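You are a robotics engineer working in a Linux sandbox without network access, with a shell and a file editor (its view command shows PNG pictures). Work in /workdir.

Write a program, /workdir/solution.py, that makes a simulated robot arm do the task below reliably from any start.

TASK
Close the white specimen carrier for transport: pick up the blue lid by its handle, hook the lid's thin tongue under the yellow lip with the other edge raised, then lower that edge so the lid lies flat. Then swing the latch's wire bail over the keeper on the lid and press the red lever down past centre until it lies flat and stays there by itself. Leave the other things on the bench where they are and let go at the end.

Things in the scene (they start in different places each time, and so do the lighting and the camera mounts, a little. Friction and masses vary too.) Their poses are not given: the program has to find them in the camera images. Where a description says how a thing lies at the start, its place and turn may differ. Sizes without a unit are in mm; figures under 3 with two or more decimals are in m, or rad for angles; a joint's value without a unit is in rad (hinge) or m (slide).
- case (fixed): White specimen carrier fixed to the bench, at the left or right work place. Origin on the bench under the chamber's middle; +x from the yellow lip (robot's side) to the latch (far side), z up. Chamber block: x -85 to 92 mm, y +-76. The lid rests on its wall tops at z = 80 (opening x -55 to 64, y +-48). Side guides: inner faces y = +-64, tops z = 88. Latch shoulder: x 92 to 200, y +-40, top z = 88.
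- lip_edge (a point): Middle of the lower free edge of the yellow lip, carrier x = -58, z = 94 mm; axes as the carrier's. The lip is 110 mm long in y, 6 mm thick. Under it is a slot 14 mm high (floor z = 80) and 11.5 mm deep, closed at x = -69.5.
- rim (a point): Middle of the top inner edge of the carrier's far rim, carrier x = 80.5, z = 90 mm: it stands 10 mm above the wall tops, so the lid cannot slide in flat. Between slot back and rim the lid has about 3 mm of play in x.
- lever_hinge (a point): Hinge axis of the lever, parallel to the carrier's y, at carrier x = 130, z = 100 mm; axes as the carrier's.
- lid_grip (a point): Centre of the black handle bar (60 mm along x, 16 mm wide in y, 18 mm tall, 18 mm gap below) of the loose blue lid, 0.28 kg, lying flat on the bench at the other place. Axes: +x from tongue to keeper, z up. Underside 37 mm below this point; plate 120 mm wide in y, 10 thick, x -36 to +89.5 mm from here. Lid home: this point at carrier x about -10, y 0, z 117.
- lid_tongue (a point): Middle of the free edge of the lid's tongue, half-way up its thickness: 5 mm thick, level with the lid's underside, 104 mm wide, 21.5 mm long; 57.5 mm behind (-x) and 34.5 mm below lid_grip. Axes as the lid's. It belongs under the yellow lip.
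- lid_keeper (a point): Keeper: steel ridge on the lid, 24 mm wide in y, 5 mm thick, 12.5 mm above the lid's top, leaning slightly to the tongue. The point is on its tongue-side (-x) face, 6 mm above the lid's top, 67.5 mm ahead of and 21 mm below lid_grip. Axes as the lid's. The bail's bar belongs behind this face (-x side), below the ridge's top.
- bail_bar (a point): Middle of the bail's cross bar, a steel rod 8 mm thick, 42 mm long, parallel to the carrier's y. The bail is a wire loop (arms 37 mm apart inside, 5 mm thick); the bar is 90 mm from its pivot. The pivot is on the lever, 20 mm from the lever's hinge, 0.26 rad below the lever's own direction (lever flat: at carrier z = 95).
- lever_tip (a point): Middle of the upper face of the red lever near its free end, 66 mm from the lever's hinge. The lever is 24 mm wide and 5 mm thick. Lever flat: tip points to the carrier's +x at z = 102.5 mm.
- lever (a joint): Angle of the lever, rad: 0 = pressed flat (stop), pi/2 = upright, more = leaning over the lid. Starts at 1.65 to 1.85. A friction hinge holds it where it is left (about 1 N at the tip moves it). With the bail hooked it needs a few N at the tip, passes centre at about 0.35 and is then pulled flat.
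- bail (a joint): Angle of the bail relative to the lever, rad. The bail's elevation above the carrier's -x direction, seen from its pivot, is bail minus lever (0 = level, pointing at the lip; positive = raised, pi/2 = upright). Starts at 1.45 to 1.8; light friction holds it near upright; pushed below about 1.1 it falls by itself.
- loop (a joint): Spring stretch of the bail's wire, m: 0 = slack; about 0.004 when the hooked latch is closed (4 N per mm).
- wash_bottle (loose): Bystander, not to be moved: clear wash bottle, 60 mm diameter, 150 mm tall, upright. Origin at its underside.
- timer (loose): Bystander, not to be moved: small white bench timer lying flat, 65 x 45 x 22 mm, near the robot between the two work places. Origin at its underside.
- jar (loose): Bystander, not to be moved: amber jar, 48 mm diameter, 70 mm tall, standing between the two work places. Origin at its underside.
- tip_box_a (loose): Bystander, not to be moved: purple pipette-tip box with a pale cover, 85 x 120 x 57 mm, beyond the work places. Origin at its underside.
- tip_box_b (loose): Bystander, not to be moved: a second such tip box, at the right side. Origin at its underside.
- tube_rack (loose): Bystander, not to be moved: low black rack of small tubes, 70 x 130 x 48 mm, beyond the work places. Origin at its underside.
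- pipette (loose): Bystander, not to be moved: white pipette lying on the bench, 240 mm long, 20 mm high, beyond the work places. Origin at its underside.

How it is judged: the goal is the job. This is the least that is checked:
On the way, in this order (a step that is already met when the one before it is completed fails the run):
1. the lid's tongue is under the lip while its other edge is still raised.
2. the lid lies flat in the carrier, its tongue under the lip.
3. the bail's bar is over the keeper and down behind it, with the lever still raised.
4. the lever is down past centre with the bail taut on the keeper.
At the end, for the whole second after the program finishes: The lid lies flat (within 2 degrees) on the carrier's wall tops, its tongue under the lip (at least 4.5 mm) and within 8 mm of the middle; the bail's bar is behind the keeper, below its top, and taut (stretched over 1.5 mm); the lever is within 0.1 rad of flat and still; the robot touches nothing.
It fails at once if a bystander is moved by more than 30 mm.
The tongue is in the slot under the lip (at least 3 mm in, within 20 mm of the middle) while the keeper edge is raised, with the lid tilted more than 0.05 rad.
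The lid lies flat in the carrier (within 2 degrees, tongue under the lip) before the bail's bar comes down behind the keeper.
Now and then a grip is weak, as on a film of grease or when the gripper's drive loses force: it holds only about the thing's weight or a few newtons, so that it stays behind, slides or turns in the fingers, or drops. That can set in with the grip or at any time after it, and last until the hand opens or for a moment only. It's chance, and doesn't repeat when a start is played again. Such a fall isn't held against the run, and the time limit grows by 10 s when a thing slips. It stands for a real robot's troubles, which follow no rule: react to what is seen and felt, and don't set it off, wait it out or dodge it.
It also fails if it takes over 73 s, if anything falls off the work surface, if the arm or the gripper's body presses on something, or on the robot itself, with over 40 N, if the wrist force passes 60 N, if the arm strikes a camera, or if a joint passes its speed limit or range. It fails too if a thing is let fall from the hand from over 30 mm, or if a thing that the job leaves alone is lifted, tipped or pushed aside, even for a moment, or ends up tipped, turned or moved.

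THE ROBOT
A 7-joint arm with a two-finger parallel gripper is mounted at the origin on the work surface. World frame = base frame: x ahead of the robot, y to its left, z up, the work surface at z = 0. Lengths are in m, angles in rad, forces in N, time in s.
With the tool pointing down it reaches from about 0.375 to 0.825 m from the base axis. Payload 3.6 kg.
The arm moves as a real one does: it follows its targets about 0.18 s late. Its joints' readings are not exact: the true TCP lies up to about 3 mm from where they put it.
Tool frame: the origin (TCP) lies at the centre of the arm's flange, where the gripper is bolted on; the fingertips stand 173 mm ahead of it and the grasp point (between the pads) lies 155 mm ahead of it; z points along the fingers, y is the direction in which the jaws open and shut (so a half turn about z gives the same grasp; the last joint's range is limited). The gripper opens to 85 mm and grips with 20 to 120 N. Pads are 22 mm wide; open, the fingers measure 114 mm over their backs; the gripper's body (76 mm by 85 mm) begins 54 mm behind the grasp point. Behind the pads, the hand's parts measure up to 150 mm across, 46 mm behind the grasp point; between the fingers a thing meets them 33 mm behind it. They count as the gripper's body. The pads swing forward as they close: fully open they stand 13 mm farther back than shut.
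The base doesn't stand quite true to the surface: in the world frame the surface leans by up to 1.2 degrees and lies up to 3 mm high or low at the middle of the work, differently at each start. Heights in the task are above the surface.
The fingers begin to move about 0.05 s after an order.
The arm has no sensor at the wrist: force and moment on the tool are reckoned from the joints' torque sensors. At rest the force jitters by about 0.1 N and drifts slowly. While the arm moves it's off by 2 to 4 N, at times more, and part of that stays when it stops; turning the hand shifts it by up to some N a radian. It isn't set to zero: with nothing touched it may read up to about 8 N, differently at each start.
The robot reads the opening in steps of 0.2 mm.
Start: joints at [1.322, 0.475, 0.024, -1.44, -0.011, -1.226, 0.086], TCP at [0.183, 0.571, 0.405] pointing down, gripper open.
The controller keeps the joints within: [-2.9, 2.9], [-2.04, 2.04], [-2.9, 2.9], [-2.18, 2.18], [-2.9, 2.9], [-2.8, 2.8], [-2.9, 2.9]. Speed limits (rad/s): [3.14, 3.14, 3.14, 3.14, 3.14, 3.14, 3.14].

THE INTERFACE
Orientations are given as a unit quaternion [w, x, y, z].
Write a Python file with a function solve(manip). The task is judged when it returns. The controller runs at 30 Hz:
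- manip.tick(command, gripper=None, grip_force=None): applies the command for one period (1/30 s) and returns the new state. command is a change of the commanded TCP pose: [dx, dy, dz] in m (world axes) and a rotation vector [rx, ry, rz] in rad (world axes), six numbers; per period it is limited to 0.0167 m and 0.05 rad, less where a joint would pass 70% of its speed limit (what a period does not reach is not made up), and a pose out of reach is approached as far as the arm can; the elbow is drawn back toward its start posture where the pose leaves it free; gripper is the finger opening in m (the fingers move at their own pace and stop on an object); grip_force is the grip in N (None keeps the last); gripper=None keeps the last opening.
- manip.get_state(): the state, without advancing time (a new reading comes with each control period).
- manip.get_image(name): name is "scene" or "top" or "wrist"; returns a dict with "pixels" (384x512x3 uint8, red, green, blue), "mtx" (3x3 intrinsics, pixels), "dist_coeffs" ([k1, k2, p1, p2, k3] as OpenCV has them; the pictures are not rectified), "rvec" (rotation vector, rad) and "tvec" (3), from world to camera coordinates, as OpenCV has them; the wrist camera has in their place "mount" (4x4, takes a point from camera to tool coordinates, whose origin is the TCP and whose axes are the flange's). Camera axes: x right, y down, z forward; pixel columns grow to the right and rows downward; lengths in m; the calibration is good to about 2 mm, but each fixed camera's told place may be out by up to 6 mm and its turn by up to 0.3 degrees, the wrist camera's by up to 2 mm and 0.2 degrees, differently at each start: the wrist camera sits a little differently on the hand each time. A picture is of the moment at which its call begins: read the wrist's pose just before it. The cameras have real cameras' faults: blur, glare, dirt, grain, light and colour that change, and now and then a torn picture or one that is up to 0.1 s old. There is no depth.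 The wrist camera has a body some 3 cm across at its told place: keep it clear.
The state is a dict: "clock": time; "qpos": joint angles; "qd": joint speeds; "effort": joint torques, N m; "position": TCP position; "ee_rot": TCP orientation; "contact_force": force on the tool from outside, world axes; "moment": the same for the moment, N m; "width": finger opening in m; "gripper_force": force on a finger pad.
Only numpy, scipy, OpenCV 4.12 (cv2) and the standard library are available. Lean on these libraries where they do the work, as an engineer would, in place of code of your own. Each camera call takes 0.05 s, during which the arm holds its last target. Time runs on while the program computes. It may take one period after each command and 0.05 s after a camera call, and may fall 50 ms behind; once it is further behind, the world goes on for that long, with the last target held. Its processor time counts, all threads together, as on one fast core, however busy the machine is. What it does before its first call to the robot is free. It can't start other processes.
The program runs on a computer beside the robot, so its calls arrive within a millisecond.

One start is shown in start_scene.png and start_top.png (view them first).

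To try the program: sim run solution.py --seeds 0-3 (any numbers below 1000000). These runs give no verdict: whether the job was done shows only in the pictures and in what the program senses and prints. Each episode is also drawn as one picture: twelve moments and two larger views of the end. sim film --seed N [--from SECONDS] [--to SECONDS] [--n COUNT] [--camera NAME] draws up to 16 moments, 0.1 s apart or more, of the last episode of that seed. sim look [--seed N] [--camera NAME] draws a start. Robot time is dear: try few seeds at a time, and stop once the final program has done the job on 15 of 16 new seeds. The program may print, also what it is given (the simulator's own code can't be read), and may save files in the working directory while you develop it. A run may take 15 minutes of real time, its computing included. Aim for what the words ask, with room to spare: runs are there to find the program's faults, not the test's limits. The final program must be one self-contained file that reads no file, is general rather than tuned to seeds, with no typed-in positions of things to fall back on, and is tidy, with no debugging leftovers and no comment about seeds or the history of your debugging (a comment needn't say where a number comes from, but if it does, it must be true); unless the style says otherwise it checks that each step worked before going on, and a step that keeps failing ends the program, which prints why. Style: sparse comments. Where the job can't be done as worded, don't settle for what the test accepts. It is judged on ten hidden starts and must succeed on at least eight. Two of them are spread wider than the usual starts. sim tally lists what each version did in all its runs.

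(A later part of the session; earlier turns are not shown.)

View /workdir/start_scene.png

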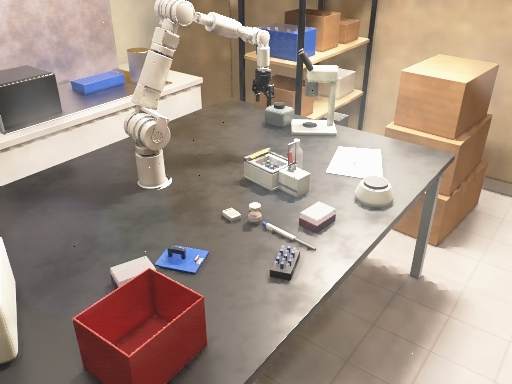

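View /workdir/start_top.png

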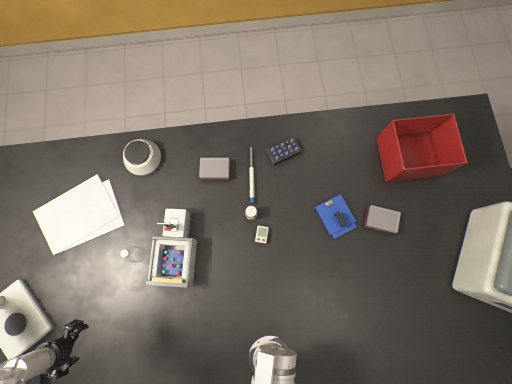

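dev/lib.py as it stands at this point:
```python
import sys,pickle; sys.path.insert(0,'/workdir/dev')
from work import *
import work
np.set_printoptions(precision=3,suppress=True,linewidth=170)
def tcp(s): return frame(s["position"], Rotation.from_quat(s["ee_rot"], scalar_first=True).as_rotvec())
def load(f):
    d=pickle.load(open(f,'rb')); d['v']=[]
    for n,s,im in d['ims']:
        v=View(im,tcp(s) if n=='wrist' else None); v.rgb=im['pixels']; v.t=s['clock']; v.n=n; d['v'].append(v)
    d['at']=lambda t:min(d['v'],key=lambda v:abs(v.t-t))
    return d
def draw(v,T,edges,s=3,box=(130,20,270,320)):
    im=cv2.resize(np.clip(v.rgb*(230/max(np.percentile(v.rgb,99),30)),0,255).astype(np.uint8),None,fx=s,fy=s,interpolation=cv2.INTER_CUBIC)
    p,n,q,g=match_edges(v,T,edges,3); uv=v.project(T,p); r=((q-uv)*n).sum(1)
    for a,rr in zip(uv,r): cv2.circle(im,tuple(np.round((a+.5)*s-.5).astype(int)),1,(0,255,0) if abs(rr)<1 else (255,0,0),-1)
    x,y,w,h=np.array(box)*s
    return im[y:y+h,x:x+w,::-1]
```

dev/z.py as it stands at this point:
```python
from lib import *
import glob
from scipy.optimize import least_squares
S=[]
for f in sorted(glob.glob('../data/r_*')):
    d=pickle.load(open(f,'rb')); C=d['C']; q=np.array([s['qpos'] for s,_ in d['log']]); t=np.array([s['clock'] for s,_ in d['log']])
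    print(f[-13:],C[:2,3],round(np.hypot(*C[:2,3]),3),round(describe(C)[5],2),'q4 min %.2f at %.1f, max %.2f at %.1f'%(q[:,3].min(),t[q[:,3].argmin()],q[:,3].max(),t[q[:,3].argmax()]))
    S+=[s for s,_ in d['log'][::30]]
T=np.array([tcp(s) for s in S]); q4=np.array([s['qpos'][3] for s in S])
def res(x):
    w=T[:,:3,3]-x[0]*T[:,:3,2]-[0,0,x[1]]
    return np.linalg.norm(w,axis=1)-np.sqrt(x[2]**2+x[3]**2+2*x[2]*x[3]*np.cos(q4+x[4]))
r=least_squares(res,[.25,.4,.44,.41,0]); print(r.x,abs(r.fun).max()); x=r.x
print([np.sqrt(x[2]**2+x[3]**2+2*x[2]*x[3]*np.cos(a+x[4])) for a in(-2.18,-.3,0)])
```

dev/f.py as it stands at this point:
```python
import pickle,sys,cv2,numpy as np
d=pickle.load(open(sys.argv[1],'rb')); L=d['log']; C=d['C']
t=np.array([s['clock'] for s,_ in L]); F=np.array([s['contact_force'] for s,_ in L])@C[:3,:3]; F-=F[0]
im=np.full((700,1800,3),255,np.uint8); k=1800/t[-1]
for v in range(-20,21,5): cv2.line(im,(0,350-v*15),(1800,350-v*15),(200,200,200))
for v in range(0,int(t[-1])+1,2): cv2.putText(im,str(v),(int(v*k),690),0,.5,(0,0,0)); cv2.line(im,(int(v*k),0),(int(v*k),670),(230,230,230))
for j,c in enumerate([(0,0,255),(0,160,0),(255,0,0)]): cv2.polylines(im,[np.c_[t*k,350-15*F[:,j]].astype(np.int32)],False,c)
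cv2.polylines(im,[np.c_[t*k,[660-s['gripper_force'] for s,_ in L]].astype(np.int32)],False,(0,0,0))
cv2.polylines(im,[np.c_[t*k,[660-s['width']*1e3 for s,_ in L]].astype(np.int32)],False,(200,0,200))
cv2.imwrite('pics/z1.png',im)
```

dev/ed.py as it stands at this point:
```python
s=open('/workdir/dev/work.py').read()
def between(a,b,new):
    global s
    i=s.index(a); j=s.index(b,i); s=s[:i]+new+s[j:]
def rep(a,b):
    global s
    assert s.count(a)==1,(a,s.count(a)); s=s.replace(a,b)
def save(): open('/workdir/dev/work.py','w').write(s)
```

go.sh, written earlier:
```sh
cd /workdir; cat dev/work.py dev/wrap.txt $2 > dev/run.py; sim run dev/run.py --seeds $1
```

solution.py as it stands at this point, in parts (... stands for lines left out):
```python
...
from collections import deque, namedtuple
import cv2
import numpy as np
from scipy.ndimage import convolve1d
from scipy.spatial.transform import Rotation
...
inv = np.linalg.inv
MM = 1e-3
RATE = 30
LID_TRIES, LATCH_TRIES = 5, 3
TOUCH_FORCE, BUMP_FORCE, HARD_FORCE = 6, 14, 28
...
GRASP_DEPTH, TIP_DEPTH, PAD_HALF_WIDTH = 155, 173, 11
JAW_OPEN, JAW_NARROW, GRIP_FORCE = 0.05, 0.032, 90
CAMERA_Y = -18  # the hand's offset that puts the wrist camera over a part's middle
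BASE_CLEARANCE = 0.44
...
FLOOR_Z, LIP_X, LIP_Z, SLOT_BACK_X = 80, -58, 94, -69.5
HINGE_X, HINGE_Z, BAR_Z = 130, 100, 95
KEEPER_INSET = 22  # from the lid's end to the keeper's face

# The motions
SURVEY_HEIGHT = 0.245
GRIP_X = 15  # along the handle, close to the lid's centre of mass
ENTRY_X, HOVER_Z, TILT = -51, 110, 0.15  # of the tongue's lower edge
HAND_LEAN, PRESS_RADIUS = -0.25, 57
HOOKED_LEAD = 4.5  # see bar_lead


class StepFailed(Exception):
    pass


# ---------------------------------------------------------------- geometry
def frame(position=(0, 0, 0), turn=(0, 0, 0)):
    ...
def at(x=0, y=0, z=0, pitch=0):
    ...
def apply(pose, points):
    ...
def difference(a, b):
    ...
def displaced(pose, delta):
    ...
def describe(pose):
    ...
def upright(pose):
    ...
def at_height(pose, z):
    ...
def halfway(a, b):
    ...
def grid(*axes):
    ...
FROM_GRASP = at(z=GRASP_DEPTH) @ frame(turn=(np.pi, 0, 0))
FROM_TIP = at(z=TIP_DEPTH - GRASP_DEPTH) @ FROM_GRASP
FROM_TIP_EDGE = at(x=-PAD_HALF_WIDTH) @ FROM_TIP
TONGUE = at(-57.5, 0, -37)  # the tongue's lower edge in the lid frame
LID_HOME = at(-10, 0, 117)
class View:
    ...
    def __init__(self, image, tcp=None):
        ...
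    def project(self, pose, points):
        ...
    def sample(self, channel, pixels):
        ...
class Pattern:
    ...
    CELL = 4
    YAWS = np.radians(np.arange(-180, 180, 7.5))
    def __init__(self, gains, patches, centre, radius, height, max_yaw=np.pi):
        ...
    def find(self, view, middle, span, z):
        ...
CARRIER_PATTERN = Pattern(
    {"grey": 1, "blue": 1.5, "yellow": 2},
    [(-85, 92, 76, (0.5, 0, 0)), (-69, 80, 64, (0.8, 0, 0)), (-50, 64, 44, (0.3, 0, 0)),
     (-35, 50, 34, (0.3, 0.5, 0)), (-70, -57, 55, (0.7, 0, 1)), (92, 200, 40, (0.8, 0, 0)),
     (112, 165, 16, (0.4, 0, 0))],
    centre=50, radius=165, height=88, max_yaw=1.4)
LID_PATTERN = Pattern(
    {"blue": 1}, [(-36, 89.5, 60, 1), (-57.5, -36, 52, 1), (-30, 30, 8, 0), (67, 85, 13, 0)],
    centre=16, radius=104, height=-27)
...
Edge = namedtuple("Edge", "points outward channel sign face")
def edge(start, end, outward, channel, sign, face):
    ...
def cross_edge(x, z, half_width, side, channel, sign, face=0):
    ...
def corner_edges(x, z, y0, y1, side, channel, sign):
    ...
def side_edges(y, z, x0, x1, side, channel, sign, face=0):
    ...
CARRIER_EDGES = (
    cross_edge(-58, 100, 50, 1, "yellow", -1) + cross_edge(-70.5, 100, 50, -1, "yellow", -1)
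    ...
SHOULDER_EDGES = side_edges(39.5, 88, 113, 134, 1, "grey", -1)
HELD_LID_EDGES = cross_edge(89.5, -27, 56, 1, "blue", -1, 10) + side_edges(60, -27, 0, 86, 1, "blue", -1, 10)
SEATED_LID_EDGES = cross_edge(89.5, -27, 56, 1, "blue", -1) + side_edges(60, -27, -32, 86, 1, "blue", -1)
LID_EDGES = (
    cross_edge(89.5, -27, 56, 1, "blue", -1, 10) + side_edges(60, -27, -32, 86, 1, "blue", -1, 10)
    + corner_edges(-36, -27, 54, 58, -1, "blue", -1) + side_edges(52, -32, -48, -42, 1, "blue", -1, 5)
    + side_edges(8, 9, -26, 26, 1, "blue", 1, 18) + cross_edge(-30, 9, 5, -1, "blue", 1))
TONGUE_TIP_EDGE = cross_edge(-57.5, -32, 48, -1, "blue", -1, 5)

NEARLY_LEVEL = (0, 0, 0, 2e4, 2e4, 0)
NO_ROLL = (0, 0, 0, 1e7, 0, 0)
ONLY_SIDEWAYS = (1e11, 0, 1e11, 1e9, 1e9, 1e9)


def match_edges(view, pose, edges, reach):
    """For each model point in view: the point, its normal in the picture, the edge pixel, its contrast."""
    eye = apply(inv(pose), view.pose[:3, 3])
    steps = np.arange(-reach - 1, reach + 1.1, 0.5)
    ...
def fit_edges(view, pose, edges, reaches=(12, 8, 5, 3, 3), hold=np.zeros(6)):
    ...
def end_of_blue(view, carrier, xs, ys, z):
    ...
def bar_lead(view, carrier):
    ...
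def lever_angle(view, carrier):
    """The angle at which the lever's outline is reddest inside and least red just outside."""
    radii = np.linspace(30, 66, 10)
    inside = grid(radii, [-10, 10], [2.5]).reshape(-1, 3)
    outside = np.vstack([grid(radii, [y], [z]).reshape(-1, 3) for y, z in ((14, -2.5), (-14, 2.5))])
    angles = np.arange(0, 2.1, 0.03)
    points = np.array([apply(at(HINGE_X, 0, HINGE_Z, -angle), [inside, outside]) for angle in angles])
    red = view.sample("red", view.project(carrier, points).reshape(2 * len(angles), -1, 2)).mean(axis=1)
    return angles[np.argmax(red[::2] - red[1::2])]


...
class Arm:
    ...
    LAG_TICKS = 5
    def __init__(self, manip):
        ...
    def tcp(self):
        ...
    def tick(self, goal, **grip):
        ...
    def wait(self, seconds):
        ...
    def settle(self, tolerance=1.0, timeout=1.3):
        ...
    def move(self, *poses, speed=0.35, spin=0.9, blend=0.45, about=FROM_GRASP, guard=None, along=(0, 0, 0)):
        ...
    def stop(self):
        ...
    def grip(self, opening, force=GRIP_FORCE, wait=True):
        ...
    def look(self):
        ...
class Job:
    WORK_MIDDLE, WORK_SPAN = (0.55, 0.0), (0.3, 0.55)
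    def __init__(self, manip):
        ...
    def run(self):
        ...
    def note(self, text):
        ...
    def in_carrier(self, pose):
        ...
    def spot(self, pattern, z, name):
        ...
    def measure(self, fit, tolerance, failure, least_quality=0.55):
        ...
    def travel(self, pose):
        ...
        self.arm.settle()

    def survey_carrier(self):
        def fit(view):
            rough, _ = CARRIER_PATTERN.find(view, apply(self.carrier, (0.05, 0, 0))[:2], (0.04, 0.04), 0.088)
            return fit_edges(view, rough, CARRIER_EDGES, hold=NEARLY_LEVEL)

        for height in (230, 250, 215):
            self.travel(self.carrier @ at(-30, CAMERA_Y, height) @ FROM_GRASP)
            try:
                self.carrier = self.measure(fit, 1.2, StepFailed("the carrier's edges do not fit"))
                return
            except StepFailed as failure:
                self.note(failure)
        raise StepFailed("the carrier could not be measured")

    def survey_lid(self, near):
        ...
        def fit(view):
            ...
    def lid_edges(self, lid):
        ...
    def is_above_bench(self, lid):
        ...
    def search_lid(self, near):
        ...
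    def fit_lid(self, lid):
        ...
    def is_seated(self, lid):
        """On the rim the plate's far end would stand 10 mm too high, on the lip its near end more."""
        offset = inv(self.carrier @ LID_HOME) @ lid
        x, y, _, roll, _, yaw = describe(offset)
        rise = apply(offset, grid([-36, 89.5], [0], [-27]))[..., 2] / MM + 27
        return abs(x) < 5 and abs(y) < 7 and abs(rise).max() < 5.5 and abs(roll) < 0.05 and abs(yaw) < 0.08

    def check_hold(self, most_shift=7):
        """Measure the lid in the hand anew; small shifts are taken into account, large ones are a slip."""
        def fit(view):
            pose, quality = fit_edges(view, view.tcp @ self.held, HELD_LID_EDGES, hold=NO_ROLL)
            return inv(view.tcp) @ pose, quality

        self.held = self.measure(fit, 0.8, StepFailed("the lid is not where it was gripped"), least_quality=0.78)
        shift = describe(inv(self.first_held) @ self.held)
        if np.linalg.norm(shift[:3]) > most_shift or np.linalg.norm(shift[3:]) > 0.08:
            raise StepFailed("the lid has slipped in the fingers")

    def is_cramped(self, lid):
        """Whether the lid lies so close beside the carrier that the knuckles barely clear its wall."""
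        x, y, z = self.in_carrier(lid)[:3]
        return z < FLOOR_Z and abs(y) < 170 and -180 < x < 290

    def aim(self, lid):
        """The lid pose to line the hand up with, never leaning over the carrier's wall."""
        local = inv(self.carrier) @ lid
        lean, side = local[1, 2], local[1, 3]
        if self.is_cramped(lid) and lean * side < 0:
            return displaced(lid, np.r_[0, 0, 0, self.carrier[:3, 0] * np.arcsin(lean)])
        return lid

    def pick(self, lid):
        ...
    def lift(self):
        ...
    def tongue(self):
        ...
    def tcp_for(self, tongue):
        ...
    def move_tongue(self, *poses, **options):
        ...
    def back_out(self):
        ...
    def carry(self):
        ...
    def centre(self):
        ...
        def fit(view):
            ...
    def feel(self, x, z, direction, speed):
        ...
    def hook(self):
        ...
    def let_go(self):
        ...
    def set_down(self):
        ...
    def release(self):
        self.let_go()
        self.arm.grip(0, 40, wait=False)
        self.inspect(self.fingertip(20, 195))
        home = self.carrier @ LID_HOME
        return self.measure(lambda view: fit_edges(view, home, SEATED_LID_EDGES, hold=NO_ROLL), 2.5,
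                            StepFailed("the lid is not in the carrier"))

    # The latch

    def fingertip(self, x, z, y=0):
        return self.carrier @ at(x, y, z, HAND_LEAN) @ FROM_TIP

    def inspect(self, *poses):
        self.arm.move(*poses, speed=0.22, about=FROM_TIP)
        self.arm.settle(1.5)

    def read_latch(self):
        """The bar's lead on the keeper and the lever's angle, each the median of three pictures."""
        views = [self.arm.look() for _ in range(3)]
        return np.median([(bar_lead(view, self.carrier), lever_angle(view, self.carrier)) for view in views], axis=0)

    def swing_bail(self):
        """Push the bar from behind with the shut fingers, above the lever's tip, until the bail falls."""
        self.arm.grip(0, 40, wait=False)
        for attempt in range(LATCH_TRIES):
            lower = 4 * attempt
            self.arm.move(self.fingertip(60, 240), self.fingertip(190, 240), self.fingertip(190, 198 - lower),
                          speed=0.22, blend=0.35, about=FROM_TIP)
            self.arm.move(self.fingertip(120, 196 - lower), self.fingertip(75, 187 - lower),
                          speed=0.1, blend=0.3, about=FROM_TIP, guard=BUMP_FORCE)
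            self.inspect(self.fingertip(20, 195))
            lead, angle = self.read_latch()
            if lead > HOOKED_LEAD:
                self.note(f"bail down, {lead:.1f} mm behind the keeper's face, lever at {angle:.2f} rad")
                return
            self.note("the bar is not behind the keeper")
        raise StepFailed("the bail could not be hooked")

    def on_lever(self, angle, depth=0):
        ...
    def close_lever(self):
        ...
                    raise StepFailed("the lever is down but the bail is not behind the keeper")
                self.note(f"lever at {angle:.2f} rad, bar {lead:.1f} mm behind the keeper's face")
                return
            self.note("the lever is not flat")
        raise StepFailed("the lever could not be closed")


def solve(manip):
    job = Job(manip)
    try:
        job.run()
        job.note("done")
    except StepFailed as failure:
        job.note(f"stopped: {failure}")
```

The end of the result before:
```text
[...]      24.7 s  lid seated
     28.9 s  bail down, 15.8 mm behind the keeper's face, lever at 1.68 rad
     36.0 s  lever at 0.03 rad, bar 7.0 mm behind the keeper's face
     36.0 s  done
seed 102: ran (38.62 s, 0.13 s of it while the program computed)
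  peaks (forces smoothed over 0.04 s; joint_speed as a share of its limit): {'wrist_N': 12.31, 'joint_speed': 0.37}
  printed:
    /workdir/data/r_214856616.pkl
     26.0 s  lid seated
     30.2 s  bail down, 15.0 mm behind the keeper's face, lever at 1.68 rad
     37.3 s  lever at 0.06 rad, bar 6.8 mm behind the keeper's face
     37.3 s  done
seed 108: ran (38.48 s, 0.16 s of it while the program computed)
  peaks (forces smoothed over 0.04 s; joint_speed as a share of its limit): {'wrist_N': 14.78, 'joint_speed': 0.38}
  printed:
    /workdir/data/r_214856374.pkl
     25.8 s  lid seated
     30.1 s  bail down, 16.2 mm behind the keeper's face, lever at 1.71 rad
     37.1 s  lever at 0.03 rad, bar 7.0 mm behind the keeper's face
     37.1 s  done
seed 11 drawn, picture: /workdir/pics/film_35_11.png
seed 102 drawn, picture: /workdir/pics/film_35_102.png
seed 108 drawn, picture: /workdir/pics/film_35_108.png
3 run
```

```bash
cd /workdir/dev; cat > z.py <<'E'
from lib import *
for f in ['../data/r_214856405.pkl','../data/r_214856616.pkl','../data/r_214856374.pkl']:
    d=pickle.load(open(f,'rb')); C=d['C']; q=np.array([s['qpos'] for s,_ in d['log']]); print('q4',q[:,3].min())
    T=d['log'][-1][0]['clock']
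    for s,g in d['log'][::4]:
        if T-3.9<s['clock']<T-1.6: print(round(s['clock'],2),describe(inv(C)@tcp(s)@inv(FROM_TIP_EDGE))[:3].round(1),(s['contact_force']@C[:3,:3]).round(1))
E
python3 z.py; cd ..; python3 dev/f.py data/r_214856405.pkl; sim film --seed 11 --from 25.5 --to 29 --n 12 --camera wrist
```

View /workdir/pics/z1.png

```text
q4 -2.1173326832440216
32.04 [162.1   1.1 147. ] [-4.6  2.3  2.1]
32.17 [167.2   1.  143.5] [-4.8  1.3  2. ]
32.31 [171.9   1.  139.3] [-3.6  0.2  3.4]
32.44 [176.1   0.9 134.6] [-3.1  2.2  1.8]
32.58 [179.    0.6 129.4] [-3.3  1.8  3. ]
32.71 [181.4   0.3 123.9] [-1.8  3.4  1.6]
32.84 [183.1  -0.2 119.1] [-3.1  3.8 -0.3]
32.98 [183.5  -1.3 116.8] [-2.5  2.5 -0.3]
33.11 [183.8  -0.6 116.3] [-4.1  1.6 -0.7]
33.24 [184.1  -0.4 116.3] [-4.   0.7 -2.3]
33.38 [184.4   0.  116.5] [-3.9  0.2 -2.2]
33.51 [184.4   0.4 116.3] [-2.9  1.  -2.5]
33.64 [184.5   0.8 115.5] [-2.4  0.6 -2.3]
33.77 [184.9   1.1 114.4] [-4.2  0.8 -2. ]
33.91 [185.3   1.3 113.3] [-2.   0.7 -0.1]
34.04 [185.7   1.5 112.1] [-3.   0.6  0.6]
34.17 [185.9   1.7 111.4] [-6.9 -1.7  8.1]
q4 -2.0178871752607637
33.37 [165.   -0.  145.3] [-0.4 -0.8  2.4]
33.5 [169.6  -0.  141.4] [-0.8 -0.2  1.7]
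33.63 [173.7  -0.  137. ] [ 0.6 -0.9  1.7]
33.77 [177.3   0.  132.1] [-0.2 -1.3  0.8]
33.9 [180.2   0.  126.9] [ 1.6 -0.5  1.3]
34.03 [182.5  -0.  121.5] [ 0.8 -1.9  0.4]
34.17 [183.9  -0.3 118.1] [ 0.6 -1.1  1.1]
34.3 [184.5  -0.2 117.1] [ 2.1 -2.3 -0.3]
34.43 [184.6   0.1 116.9] [ 2.3 -2.1 -0.2]
34.57 [184.6   0.2 116.8] [ 2.9 -1.6  0.2]
34.7 [184.7   0.3 116.6] [ 2.9 -1.4  0.1]
34.83 [185.2  -0.1 115.9] [ 2.2 -0.9 -1.1]
34.97 [185.7  -0.1 114.9] [ 2.1 -0.3 -0.6]
35.1 [186.1  -0.1 113.8] [ 1.7  1.  -1.2]
35.23 [186.5   0.3 112.7] [ 1.3 -0.6  0.5]
35.37 [186.8   0.7 111.6] [ 2.2 -2.2  0.7]
35.5 [186.9   0.7 111.1] [-3.4 -3.1 11.4]
q4 -1.9789888556751964
33.26 [163.2   0.8 146.4] [ 2.5 -0.6  1.9]
33.39 [168.2   0.8 142.7] [0.6 1.  3.2]
33.52 [172.6   0.8 138.4] [1.6 0.2 1.2]
33.66 [176.6   0.8 133.5] [2.4 1.2 2.2]
33.79 [179.8   0.8 128.3] [1.4 2.2 2.2]
33.92 [182.    0.6 122.8] [ 1.  -0.5  0.7]
34.06 [182.3  -0.3 118.1] [ 0.9 -0.1 -2. ]
34.19 [183.3  -0.1 116.7] [ 1.3 -0.7 -3.6]
34.33 [184.2  -0.3 116.8] [ 2.6  0.  -3.3]
34.46 [184.7  -0.8 116.8] [ 2.7 -0.5 -3.4]
34.59 [184.7  -0.4 116.7] [ 2.5 -0.4 -3.7]
34.73 [185.   -0.3 116.1] [ 1.8  0.3 -4. ]
34.86 [185.    0.6 115.1] [ 1.8  0.3 -3.2]
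34.99 [185.2   1.3 113.9] [ 1.   1.3 -0.7]
35.12 [185.7   1.3 112.9] [ 1.1 -0.2 -0.3]
35.26 [186.1   1.4 111.8] [-0.9 -0.4  2. ]
35.39 [186.1   1.6 111.7] [-3.4 -1.   5.9]
picture: /workdir/pics/part_1_11.png
```

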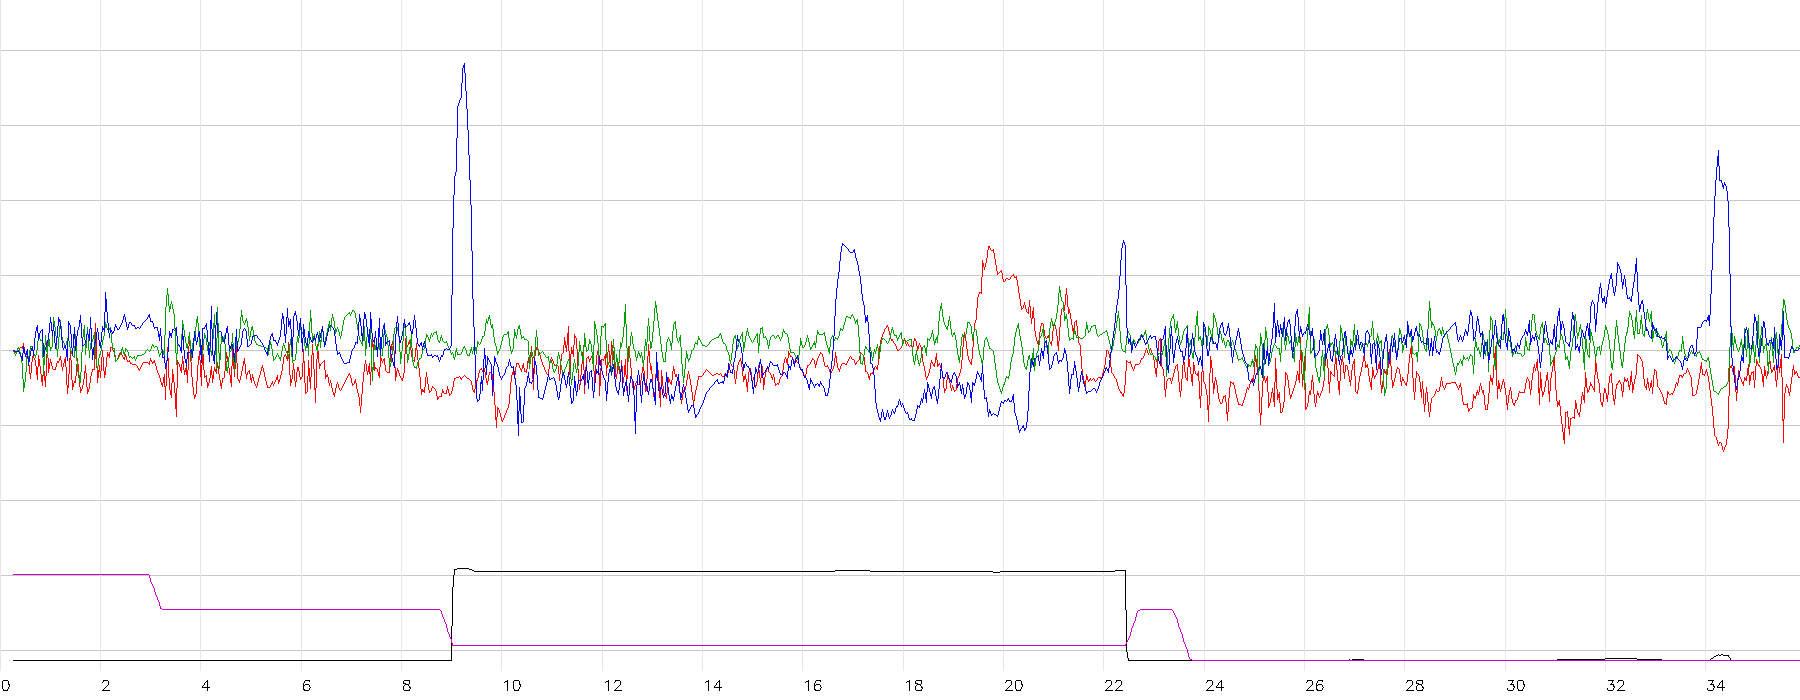

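```bash
cd /workdir; sim run solution.py --seeds 5000-5007
```

```text
seed 5000: ran (38.33 s, 0.17 s of it while the program computed)
  peaks (forces smoothed over 0.04 s; joint_speed as a share of its limit): {'wrist_N': 12.46, 'joint_speed': 0.41}
  printed:
     25.5 s  lid seated
     29.7 s  bail down, 18.0 mm behind the keeper's face, lever at 1.74 rad
     37.0 s  lever at 0.00 rad, bar 6.5 mm behind the keeper's face
     37.0 s  done
seed 5001: ran (37.48 s, 0.17 s of it while the program computed)
  peaks (forces smoothed over 0.04 s; joint_speed as a share of its limit): {'wrist_N': 10.06, 'joint_speed': 0.33}
  printed:
     24.6 s  lid seated
     28.8 s  bail down, 16.2 mm behind the keeper's face, lever at 1.77 rad
     36.1 s  lever at 0.03 rad, bar 7.0 mm behind the keeper's face
     36.1 s  done
seed 5002: ran (56.96 s, 0.17 s of it while the program computed)
  peaks (forces smoothed over 0.04 s; joint_speed as a share of its limit): {'wrist_N': 11.66, 'joint_speed': 0.31}
  printed:
     12.3 s  the grip has gone weak
     22.1 s  the grip has gone weak
     44.3 s  lid seated
     48.5 s  bail down, 18.2 mm behind the keeper's face, lever at 1.77 rad
     55.6 s  lever at 0.03 rad, bar 6.8 mm behind the keeper's face
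     55.6 s  done
seed 5003: ran (38.74 s, 0.16 s of it while the program computed)
  peaks (forces smoothed over 0.04 s; joint_speed as a share of its limit): {'wrist_N': 14.03, 'joint_speed': 0.36}
  printed:
     25.8 s  lid seated
     30.0 s  bail down, 16.0 mm behind the keeper's face, lever at 1.68 rad
     37.4 s  lever at 0.00 rad, bar 6.5 mm behind the keeper's face
     37.4 s  done
seed 5004: ran (41.47 s, 0.15 s of it while the program computed)
  peaks (forces smoothed over 0.04 s; joint_speed as a share of its limit): {'wrist_N': 12.26, 'joint_speed': 0.33}
  printed:
     27.5 s  lid seated
     32.7 s  bail down, 15.0 mm behind the keeper's face, lever at 1.68 rad
     40.1 s  lever at 0.03 rad, bar 7.0 mm behind the keeper's face
     40.1 s  done
seed 5005: ran (37.27 s, 0.12 s of it while the program computed)
  peaks (forces smoothed over 0.04 s; joint_speed as a share of its limit): {'wrist_N': 13.1, 'joint_speed': 0.42}
  printed:
     24.1 s  lid seated
     28.3 s  bail down, 18.0 mm behind the keeper's face, lever at 1.77 rad
     35.9 s  lever at 0.00 rad, bar 6.5 mm behind the keeper's face
     35.9 s  done
seed 5006: ran (38.33 s, 0.14 s of it while the program computed)
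  peaks (forces smoothed over 0.04 s; joint_speed as a share of its limit): {'wrist_N': 17.21, 'joint_speed': 0.29}
  printed:
     25.1 s  lid seated
     29.8 s  bail down, 12.8 mm behind the keeper's face, lever at 1.68 rad
     37.0 s  lever at 0.03 rad, bar 6.8 mm behind the keeper's face
     37.0 s  done
seed 5007: ran (64.24 s, 0.21 s of it while the program computed)
  peaks (forces smoothed over 0.04 s; joint_speed as a share of its limit): {'wrist_N': 10.52, 'joint_speed': 0.34}
  printed:
     12.2 s  the lid is not where it was gripped
     23.9 s  the lid is not where it was gripped
     35.7 s  the lid is not where it was gripped
     47.4 s  the lid is not where it was gripped
     59.2 s  the lid is not where it was gripped
     62.9 s  stopped: the lid could not be seated
seed 5000 drawn, picture: /workdir/pics/film_43_5000.png
seed 5001 drawn, picture: /workdir/pics/film_43_5001.png
seed 5002 drawn, picture: /workdir/pics/film_43_5002.png
seed 5003 drawn, picture: /workdir/pics/film_43_5003.png
seed 5004 drawn, picture: /workdir/pics/film_43_5004.png
seed 5005 drawn, picture: /workdir/pics/film_43_5005.png
seed 5006 drawn, picture: /workdir/pics/film_43_5006.png
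seed 5007 drawn, picture: /workdir/pics/film_43_5007.png
8 run
```

```bash
cd /workdir; cat > dev/stop.txt <<'E'
LID_TRIES=1
E
bash dev/go.sh 5007 dev/stop.txt;  bash dev/go.sh 5002 dev/stop.txt; cd dev; cat > z.py <<'E'
from lib import *
import glob,os
fs=sorted(glob.glob('../data/r_*'),key=os.path.getmtime)[-2:]; print(fs)
d=load(fs[0]); ims=[]
for v in d['v'][-3:]:
    T,q=fit_edges(v,v.tcp@inv(at(15)@FROM_GRASP),HELD_LID_EDGES,hold=NO_ROLL); print(q,describe(inv(v.tcp)@T))
    ims.append(draw(v,T,HELD_LID_EDGES,2,(130,0,340,384)))
cv2.imwrite('../pics/z0.png',np.hstack(ims))
d=load(fs[1]); print([(round(s['clock'],1),round(s['gripper_force'])) for s,_ in d['log'][::3] if 9<s['clock']<14])
E
python3 z.py
```

View /workdir/pics/z0.png

```text
seed 5007: ran (16.62 s, 0.15 s of it while the program computed)
  peaks (forces smoothed over 0.04 s; joint_speed as a share of its limit): {'wrist_N': 14.15, 'joint_speed': 0.34}
  printed:
    /workdir/data/r_215105429.pkl
     11.8 s  the grip has gone weak
     15.3 s  stopped: the lid could not be seated
seed 5007 drawn, picture: /workdir/pics/film_44_5007.png
1 run
seed 5002: ran (38.35 s, 0.13 s of it while the program computed)
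  peaks (forces smoothed over 0.04 s; joint_speed as a share of its limit): {'wrist_N': 13.94, 'joint_speed': 0.31}
  printed:
    /workdir/data/r_215126663.pkl
     25.6 s  lid seated
     29.8 s  bail down, 18.8 mm behind the keeper's face, lever at 1.77 rad
     37.0 s  lever at 0.03 rad, bar 6.8 mm behind the keeper's face
     37.0 s  done
seed 5002 drawn, picture: /workdir/pics/film_45_5002.png
1 run
['../data/r_215105429.pkl', '../data/r_215126663.pkl']
0.14285714285714285 [ -7.146  -1.832 151.423   3.137  -0.185   0.052]
0.17857142857142858 [-17.153  -1.022 155.418  -3.138   0.078   0.082]
0.75 [-15.841  -2.867 158.102  -3.142   0.011   0.002]
[(9.0, 0), (9.1, 0), (9.2, 0), (9.3, 0), (9.4, 0), (9.5, 0), (9.6, 0), (9.7, 0), (9.8, 0), (9.9, 0), (10.0, 0), (10.1, 0), (10.2, 0), (10.3, 0), (10.4, 91), (10.5, 91), (10.6, 92), (10.7, 92), (10.8, 90), (10.9, 90), (11.0, 90), (11.1, 90), (11.2, 90), (11.3, 90), (11.4, 90), (11.5, 90), (11.6, 90), (11.7, 90), (11.8, 90), (11.9, 90), (12.0, 90), (12.1, 90), (12.3, 90), (12.4, 90), (12.5, 90), (12.6, 90), (12.7, 90), (12.8, 90), (12.9, 90), (13.0, 90), (13.1, 90), (13.2, 90), (13.3, 90), (13.4, 90), (13.5, 90), (13.6, 90), (13.7, 90), (13.8, 90), (13.9, 90)]
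```

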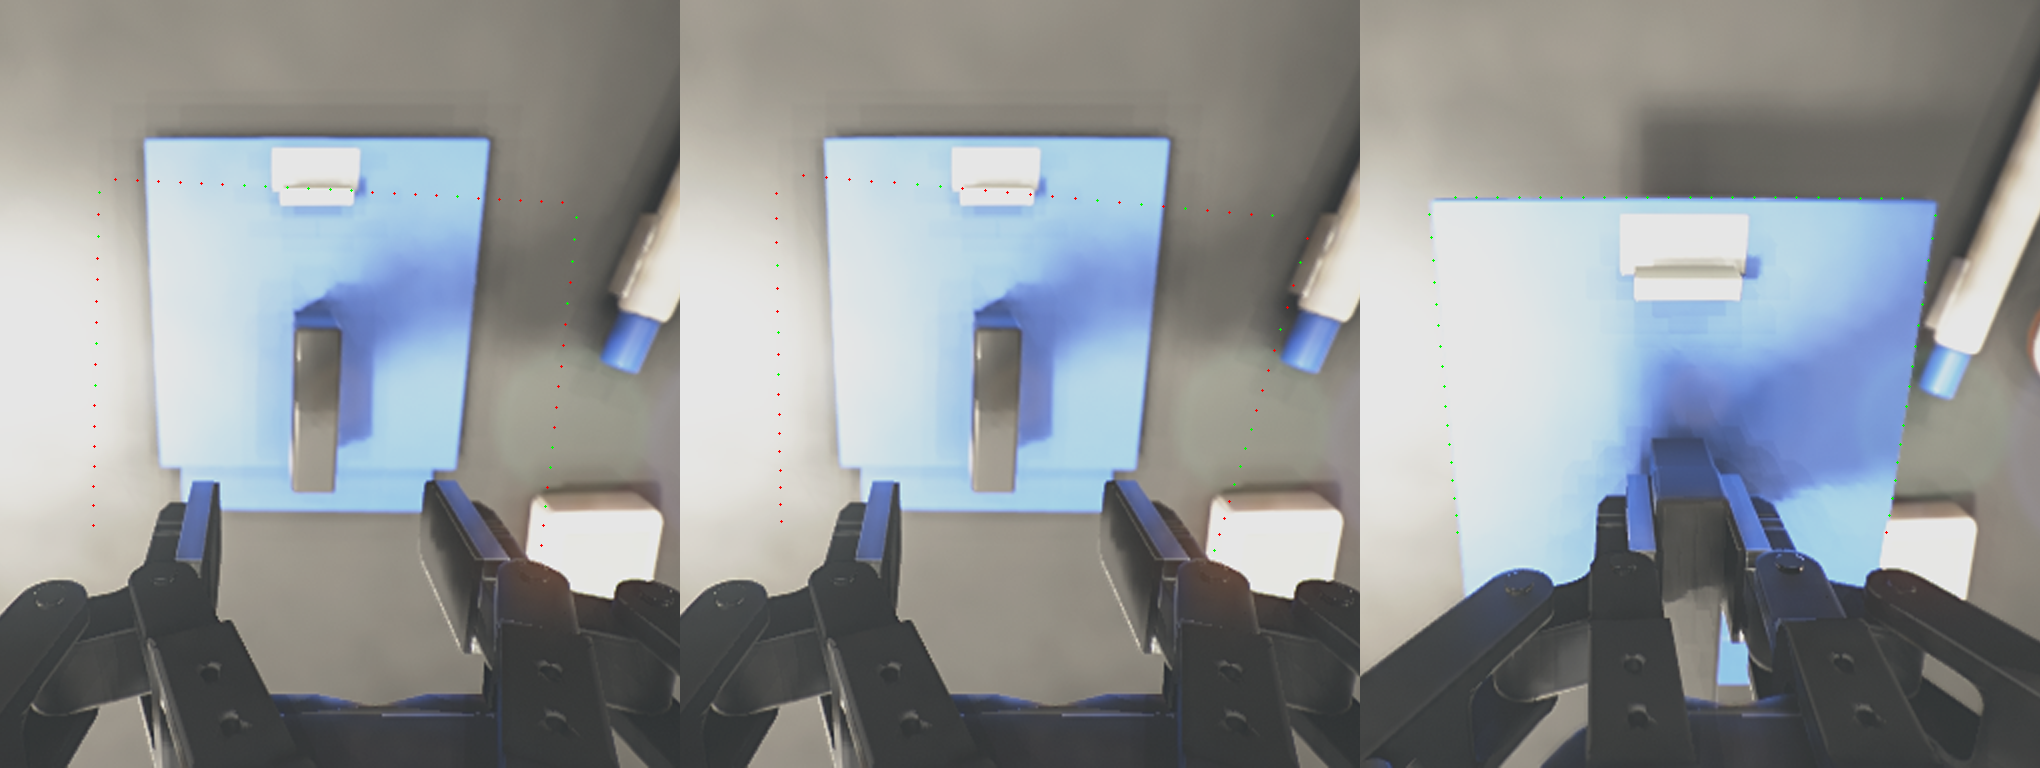

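```bash
cd /workdir/dev; python3 - <<'E'
from ed import *
between('    def check_hold','    def is_cramped','''    def check_hold(self, most_shift=7):
        """Measure the lid in the hand anew; small shifts are taken into account, large ones are a slip."""
        def measure_hold(hold, least_quality):
            def fit(view):
                pose, quality = fit_edges(view, view.tcp @ self.held, HELD_LID_EDGES, hold=hold)
                return inv(view.tcp) @ pose, quality

            return self.measure(fit, 0.8, StepFailed("the lid is not where it was gripped"), least_quality)

        try:
            self.held = measure_hold(NO_ROLL, 0.78)
        except StepFailed:
            # Glare can wipe out a side. The other edges can then only confirm that the lid has stayed put.
            self.held, most_shift = measure_hold(IN_PLANE, 0.5), 4.5
        shift = describe(inv(self.first_held) @ self.held)
        if np.linalg.norm(shift[:3]) > most_shift or np.linalg.norm(shift[3:]) > 0.08:
            raise StepFailed("the lid has slipped in the fingers")

''')
rep("ONLY_SIDEWAYS =","IN_PLANE = (0, 0, 1e11, 1e9, 1e9, 0)\nONLY_SIDEWAYS =")
rep("NEARLY_LEVEL = ","# Weights for fit_edges\nNEARLY_LEVEL = ")
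rep('''for height in (230, 250, 215):
            self.travel(self.carrier @ at(-30, CAMERA_Y, height) @ FROM_GRASP)''','''for aside, height in ((0, 230), (35, 245), (-35, 245)):
            self.travel(self.carrier @ at(-30, CAMERA_Y + aside, height) @ FROM_GRASP)''')
rep('''np.vstack([grid(radii, [y], [z]).reshape(-1, 3) for y, z in ((14, -2.5), (-14, 2.5))])''','''grid(radii, [-14.5, 14.5], [0]).reshape(-1, 3)''')
between('    def read_latch','def solve(manip)','''    def read_latch(self, viewpoints, accept):
        """The bar's lead and the lever's angle. Against glare, further viewpoints are tried until accepted."""
        for x, y in viewpoints:
            self.inspect(self.fingertip(x, 195, y))
            views = [self.arm.look() for _ in range(3)]
            lead = np.median([bar_lead(view, self.carrier) for view in views])
            angle = np.median([lever_angle(view, self.carrier) for view in views])
            if accept(lead, angle):
                break
        self.note(f"bar {lead:.1f} mm behind the keeper's face, lever at {angle:.2f} rad")
        return lead, angle

    def swing_bail(self):
        """Push the bar from behind with the shut fingers, above the lever's tip, until the bail falls."""
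        self.arm.grip(0, 40, wait=False)
        for attempt in range(LATCH_TRIES):
            lower = 4 * attempt
            self.arm.move(self.fingertip(60, 240), self.fingertip(190, 240), self.fingertip(190, 198 - lower),
                          speed=0.22, blend=0.35, about=FROM_TIP)
            self.arm.move(self.fingertip(120, 196 - lower), self.fingertip(75, 187 - lower),
                          speed=0.1, blend=0.3, about=FROM_TIP, guard=BUMP_FORCE)
            lead, _ = self.read_latch([OVERHEAD, *FROM_ASIDE], lambda lead, _: lead > HOOKED_LEAD)
            if lead > HOOKED_LEAD:
                return
        raise StepFailed("the bail could not be hooked")

    def on_lever(self, angle, depth=0):
        """The TCP pose with the fingertips' leading edge on the lever's upper face."""
        contact = at(HINGE_X, 0, HINGE_Z, -angle) @ at(PRESS_RADIUS, 0, 2.5 - depth, angle)
        return self.carrier @ contact @ at(pitch=HAND_LEAN) @ FROM_TIP_EDGE

    def close_lever(self):
        """Push the lever along its arc past centre, then press it lightly onto its stop."""
        arm = self.arm
        for _ in range(LATCH_TRIES):
            arm.move(at_height(self.on_lever(2.2), arm.goal[2, 3] - 0.02), self.on_lever(2.2), speed=0.15,
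                     about=FROM_TIP_EDGE)
            jammed = arm.move(*map(self.on_lever, np.linspace(2.2, 0.25, 21)), speed=0.045, blend=0.3,
                              about=FROM_TIP_EDGE, guard=HARD_FORCE)
            arm.settle(1, 0.4)
            if not jammed:
                arm.move(self.on_lever(0, 1), speed=0.01, blend=0.2, about=FROM_TIP_EDGE, guard=BUMP_FORCE,
                         along=(0, 0, -1))
            x = self.in_carrier(arm.goal @ inv(FROM_TIP))[0]
            arm.move(self.fingertip(x - 20, 195), speed=0.22, blend=0.3, about=FROM_TIP)
            # Seen from the side, the lever's height shows as parallax.
            lead, angle = self.read_latch(FROM_ASIDE, lambda lead, angle: lead > HOOKED_LEAD and angle < FLAT_ANGLE)
            if angle < FLAT_ANGLE:
                if lead <= HOOKED_LEAD:
                    raise StepFailed("the lever is down but the bar is not seen behind the keeper")
                return
        raise StepFailed("the lever could not be closed")


''')
rep("HOOKED_LEAD = 4.5  # see bar_lead\n","OVERHEAD, FROM_ASIDE = (20, 0), [(55, 60), (55, -90)]  # fingertip x, y for looking at the latch\nHOOKED_LEAD, FLAT_ANGLE = 4.5, 0.2\n")
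rep('''    def inspect(self, *poses):
        self.arm.move(*poses, speed=0.22, about=FROM_TIP)''','''    def inspect(self, x, y):
        self.arm.move(self.fingertip(x, 195, y), speed=0.22, about=FROM_TIP)''')
rep("self.inspect(self.fingertip(x, 195, y))","self.inspect(x, y)")
rep("self.inspect(self.fingertip(20, 195))","self.inspect(*OVERHEAD)")
save()
E
cat > z.py <<'E'
from lib import *
import glob,os
def over(im,gain,veil,cx):
    p=(im['pixels']/255.)**2.2; X,Y=np.meshgrid(np.arange(512),np.arange(384))
    p=p*(.45/np.percentile(p,95))*gain+veil*np.exp(-((X-cx)**2+(Y-180)**2)/2/110**2)[...,None]
    return dict(im,pixels=(np.clip(p,0,1)**(1/2.2)*255).astype(np.uint8))
for f in ['214523874','214523892','214714452','214714466','214714476','214714474']:
    d=load(f'../data/r_{f}.pkl'); C=d['C']; ims=d['ims']; W=[i for i in ims if i[0]=='wrist']
    near=lambda t:min(W,key=lambda i:abs(i[1]['clock']-t))
    ev=lambda k,n=0:[t for t,a in d['ev'] if a[0]==k][n]
    print(f)
    for gain,veil,cx in ((1,0,0),(3,0,0),(2,.5,170),(2,.5,400),(2,.5,290)):
        V=lambda i:View(over(i[2],gain,veil,cx),tcp(i[1]))
        v=V(W[0]); r,sc=CARRIER_PATTERN.find(v,apply(C,(.05,0,0))[:2],(.04,.04),.088); T,q=fit_edges(v,r,CARRIER_EDGES,hold=NEARLY_LEVEL)
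        h=V(near(ev('feel')-.1)); n=h.tcp@inv(at(15)@FROM_GRASP); G,qh=fit_edges(h,n,HELD_LID_EDGES,hold=NO_ROLL); G2,q2=fit_edges(h,n,HELD_LID_EDGES,hold=IN_PLANE)
        S,qs=fit_edges(V(near(ev('seat',-1)-.1)),C@LID_HOME,SEATED_LID_EDGES,hold=NO_ROLL); rise=apply(inv(C@LID_HOME)@S,grid([-36,89.5],[0],[-27]))[...,2].ravel()/MM+27
        print(' ',(gain,veil,cx),'C',describe(inv(C)@T)[:3].round(1),round(q,2),'held',describe(inv(n)@G)[:3].round(1),round(qh,2),round(q2,2),'seat',rise.round(1),round(qs,2),'bail',bar_lead(V(near(ev('bail')-.1)),C),'end',bar_lead(V(W[-1]),C),lever_angle(V(W[-1]),C).round(2))
E
python3 z.py
```

```text
214523874
  (1, 0, 0) C [ 0. -0.  0.] 0.96 held [ 0.6  1.7 -0.5] 1.0 0.86 seat [-1.4 -0.4] 0.99 bail 16.0 end 7.0 0.18
  (3, 0, 0) C [-0.4  0.2 -0.6] 0.85 held [ 0.5  1.7 -0.4] 1.0 0.91 seat [-0.8  0. ] 0.99 bail 16.0 end 7.25 0.18
  (2, 0.5, 170) C [-0.4  0.3 -0.9] 0.88 held [ 0.5  1.7 -0.5] 1.0 0.91 seat [-1.4  0. ] 0.99 bail 19.75 end 9.5 0.18
  (2, 0.5, 400) C [-0.3  0.4 -0.7] 0.89 held [ 0.6  1.7 -0.6] 1.0 0.82 seat [-1.4 -0.4] 0.99 bail 18.5 end 10.0 0.18
  (2, 0.5, 290) C [-0.4  0.3 -0.9] 0.83 held [ 0.5  1.7 -0.7] 1.0 0.82 seat [-1.2 -0. ] 0.99 bail 19.0 end 10.25 0.18
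214523892
  (1, 0, 0) C [-0. -0. -0.] 0.91 held [-0.6  0.8 -0. ] 0.96 0.95 seat [-0.5 -0.7] 0.99 bail 15.5 end 6.25 0.03
  (3, 0, 0) C [-0.1  0.  -0.1] 0.79 held [-0.3  0.7  0.7] 0.93 0.93 seat [ 0.2 -0.1] 0.99 bail 15.5 end 6.25 0.03
  (2, 0.5, 170) C [-0.2 -0.1 -0.5] 0.83 held [-0.5  0.8  0.2] 1.0 0.98 seat [-0.4 -0.3] 0.99 bail 15.5 end 6.5 0.03
  (2, 0.5, 400) C [-0.1 -0.  -0.3] 0.89 held [-0.4  0.7  0.6] 0.8 0.79 seat [-0.2 -0.4] 0.99 bail 15.25 end 6.25 0.03
  (2, 0.5, 290) C [-0.2 -0.1 -0.4] 0.82 held [-0.5  0.7  0.3] 0.96 0.96 seat [-0.1  0. ] 0.99 bail 15.25 end 6.5 0.03
214714452
  (1, 0, 0) C [-0.   1.3 -0. ] 0.94 held [ 0.6  0.6 -0.9] 1.0 0.8 seat [-0.3  0.4] 0.99 bail 18.5 end 7.0 0.03
  (3, 0, 0) C [-0.4  1.6 -0.7] 0.83 held [ 0.6  0.5 -0.7] 1.0 0.95 seat [-0.   0.5] 0.99 bail 18.5 end 7.0 0.03
  (2, 0.5, 170) C [-0.7  1.3 -1.3] 0.87 held [ 0.5  0.5 -1.1] 1.0 0.75 seat [-1.   0.5] 0.99 bail 19.0 end 7.0 0.03
  (2, 0.5, 400) C [-0.6  1.5 -1.1] 0.93 held [ 0.6  0.4 -0.9] 1.0 0.89 seat [-0.8  0.2] 0.99 bail 18.5 end 7.0 0.03
  (2, 0.5, 290) C [-0.7  1.4 -1.4] 0.88 held [ 0.5  0.4 -1.1] 1.0 0.71 seat [-1.   0.3] 0.99 bail 18.5 end 6.75 0.03
214714466
  (1, 0, 0) C [-0.   1.1 -0. ] 0.98 held [-0.7 -0.3 -1.3] 1.0 0.7 seat [ 0.8 -0.3] 0.97 bail 18.25 end 6.5 0.0
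  (3, 0, 0) C [-0.1  1.  -0.2] 0.83 held [-0.9 -0.3 -1.3] 1.0 0.88 seat [1.6 0.3] 0.96 bail 18.25 end 6.5 0.03
  (2, 0.5, 170) C [-0.2  1.1 -0.5] 0.96 held [-0.9 -0.3 -1.4] 1.0 0.7 seat [ 0.9 -0.4] 0.96 bail 18.5 end 6.75 0.03
  (2, 0.5, 400) C [-0.2  1.3 -0.3] 0.89 held [-0.8 -0.4 -1.4] 1.0 0.7 seat [ 0.7 -0.2] 0.97 bail 17.75 end 6.75 0.03
  (2, 0.5, 290) C [-0.2  1.1 -0.5] 0.87 held [-0.8 -0.4 -1.5] 1.0 0.7 seat [0.8 0.1] 0.96 bail 18.5 end 6.5 0.03
214714476
  (1, 0, 0) C [0. 1. 0.] 0.91 held [-0.3 -0.  -1.2] 1.0 0.7 seat [-0.5  0.3] 0.99 bail 17.5 end 7.0 0.03
  (3, 0, 0) C [-0.2  1.2 -0.2] 0.83 held [-0.3  0.  -1.1] 1.0 0.75 seat [-0.6  0.7] 0.99 bail 17.5 end 7.0 0.0
  (2, 0.5, 170) C [-0.3  1.1 -0.5] 0.81 held [-0.3 -0.1 -1.3] 1.0 0.7 seat [-0.9  0.1] 0.99 bail 18.0 end 7.5 0.03
  (2, 0.5, 400) C [-0.2  1.2 -0.5] 0.87 held [-0.3 -0.1 -1.2] 1.0 0.7 seat [-1.   0.3] 0.99 bail 18.75 end 8.5 0.0
  (2, 0.5, 290) C [-0.3  1.1 -0.6] 0.84 held [-0.4 -0.1 -1.5] 1.0 0.7 seat [-1.1  0.2] 0.99 bail 18.75 end 8.75 0.03
214714474
  (1, 0, 0) C [ 0.   0.7 -0. ] 0.9 held [-0.2 -0.4 -0.6] 1.0 0.89 seat [0.6 1.1] 0.99 bail 16.0 end 7.0 0.03
  (3, 0, 0) C [-0.1  0.7 -0.1] 0.78 held [-0.1 -0.5 -0.3] 1.0 0.96 seat [1.6 2. ] 0.99 bail 16.25 end 7.25 0.03
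  (2, 0.5, 170) C [-0.1  0.6 -0.3] 0.81 held [-0.3 -0.5 -0.6] 1.0 1.0 seat [0.7 1.4] 0.99 bail 15.25 end 6.75 0.03
  (2, 0.5, 400) C [-0.1  0.7 -0.2] 0.86 held [-0.3 -0.6 -0.4] 1.0 0.95 seat [0.9 1.6] 0.99 bail 15.0 end 6.75 0.03
  (2, 0.5, 290) C [-0.2  0.5 -0.2] 0.8 held [-0.3 -0.5 -0.6] 1.0 0.89 seat [0.9 1.9] 0.99 bail 15.0 end 6.5 0.03
```

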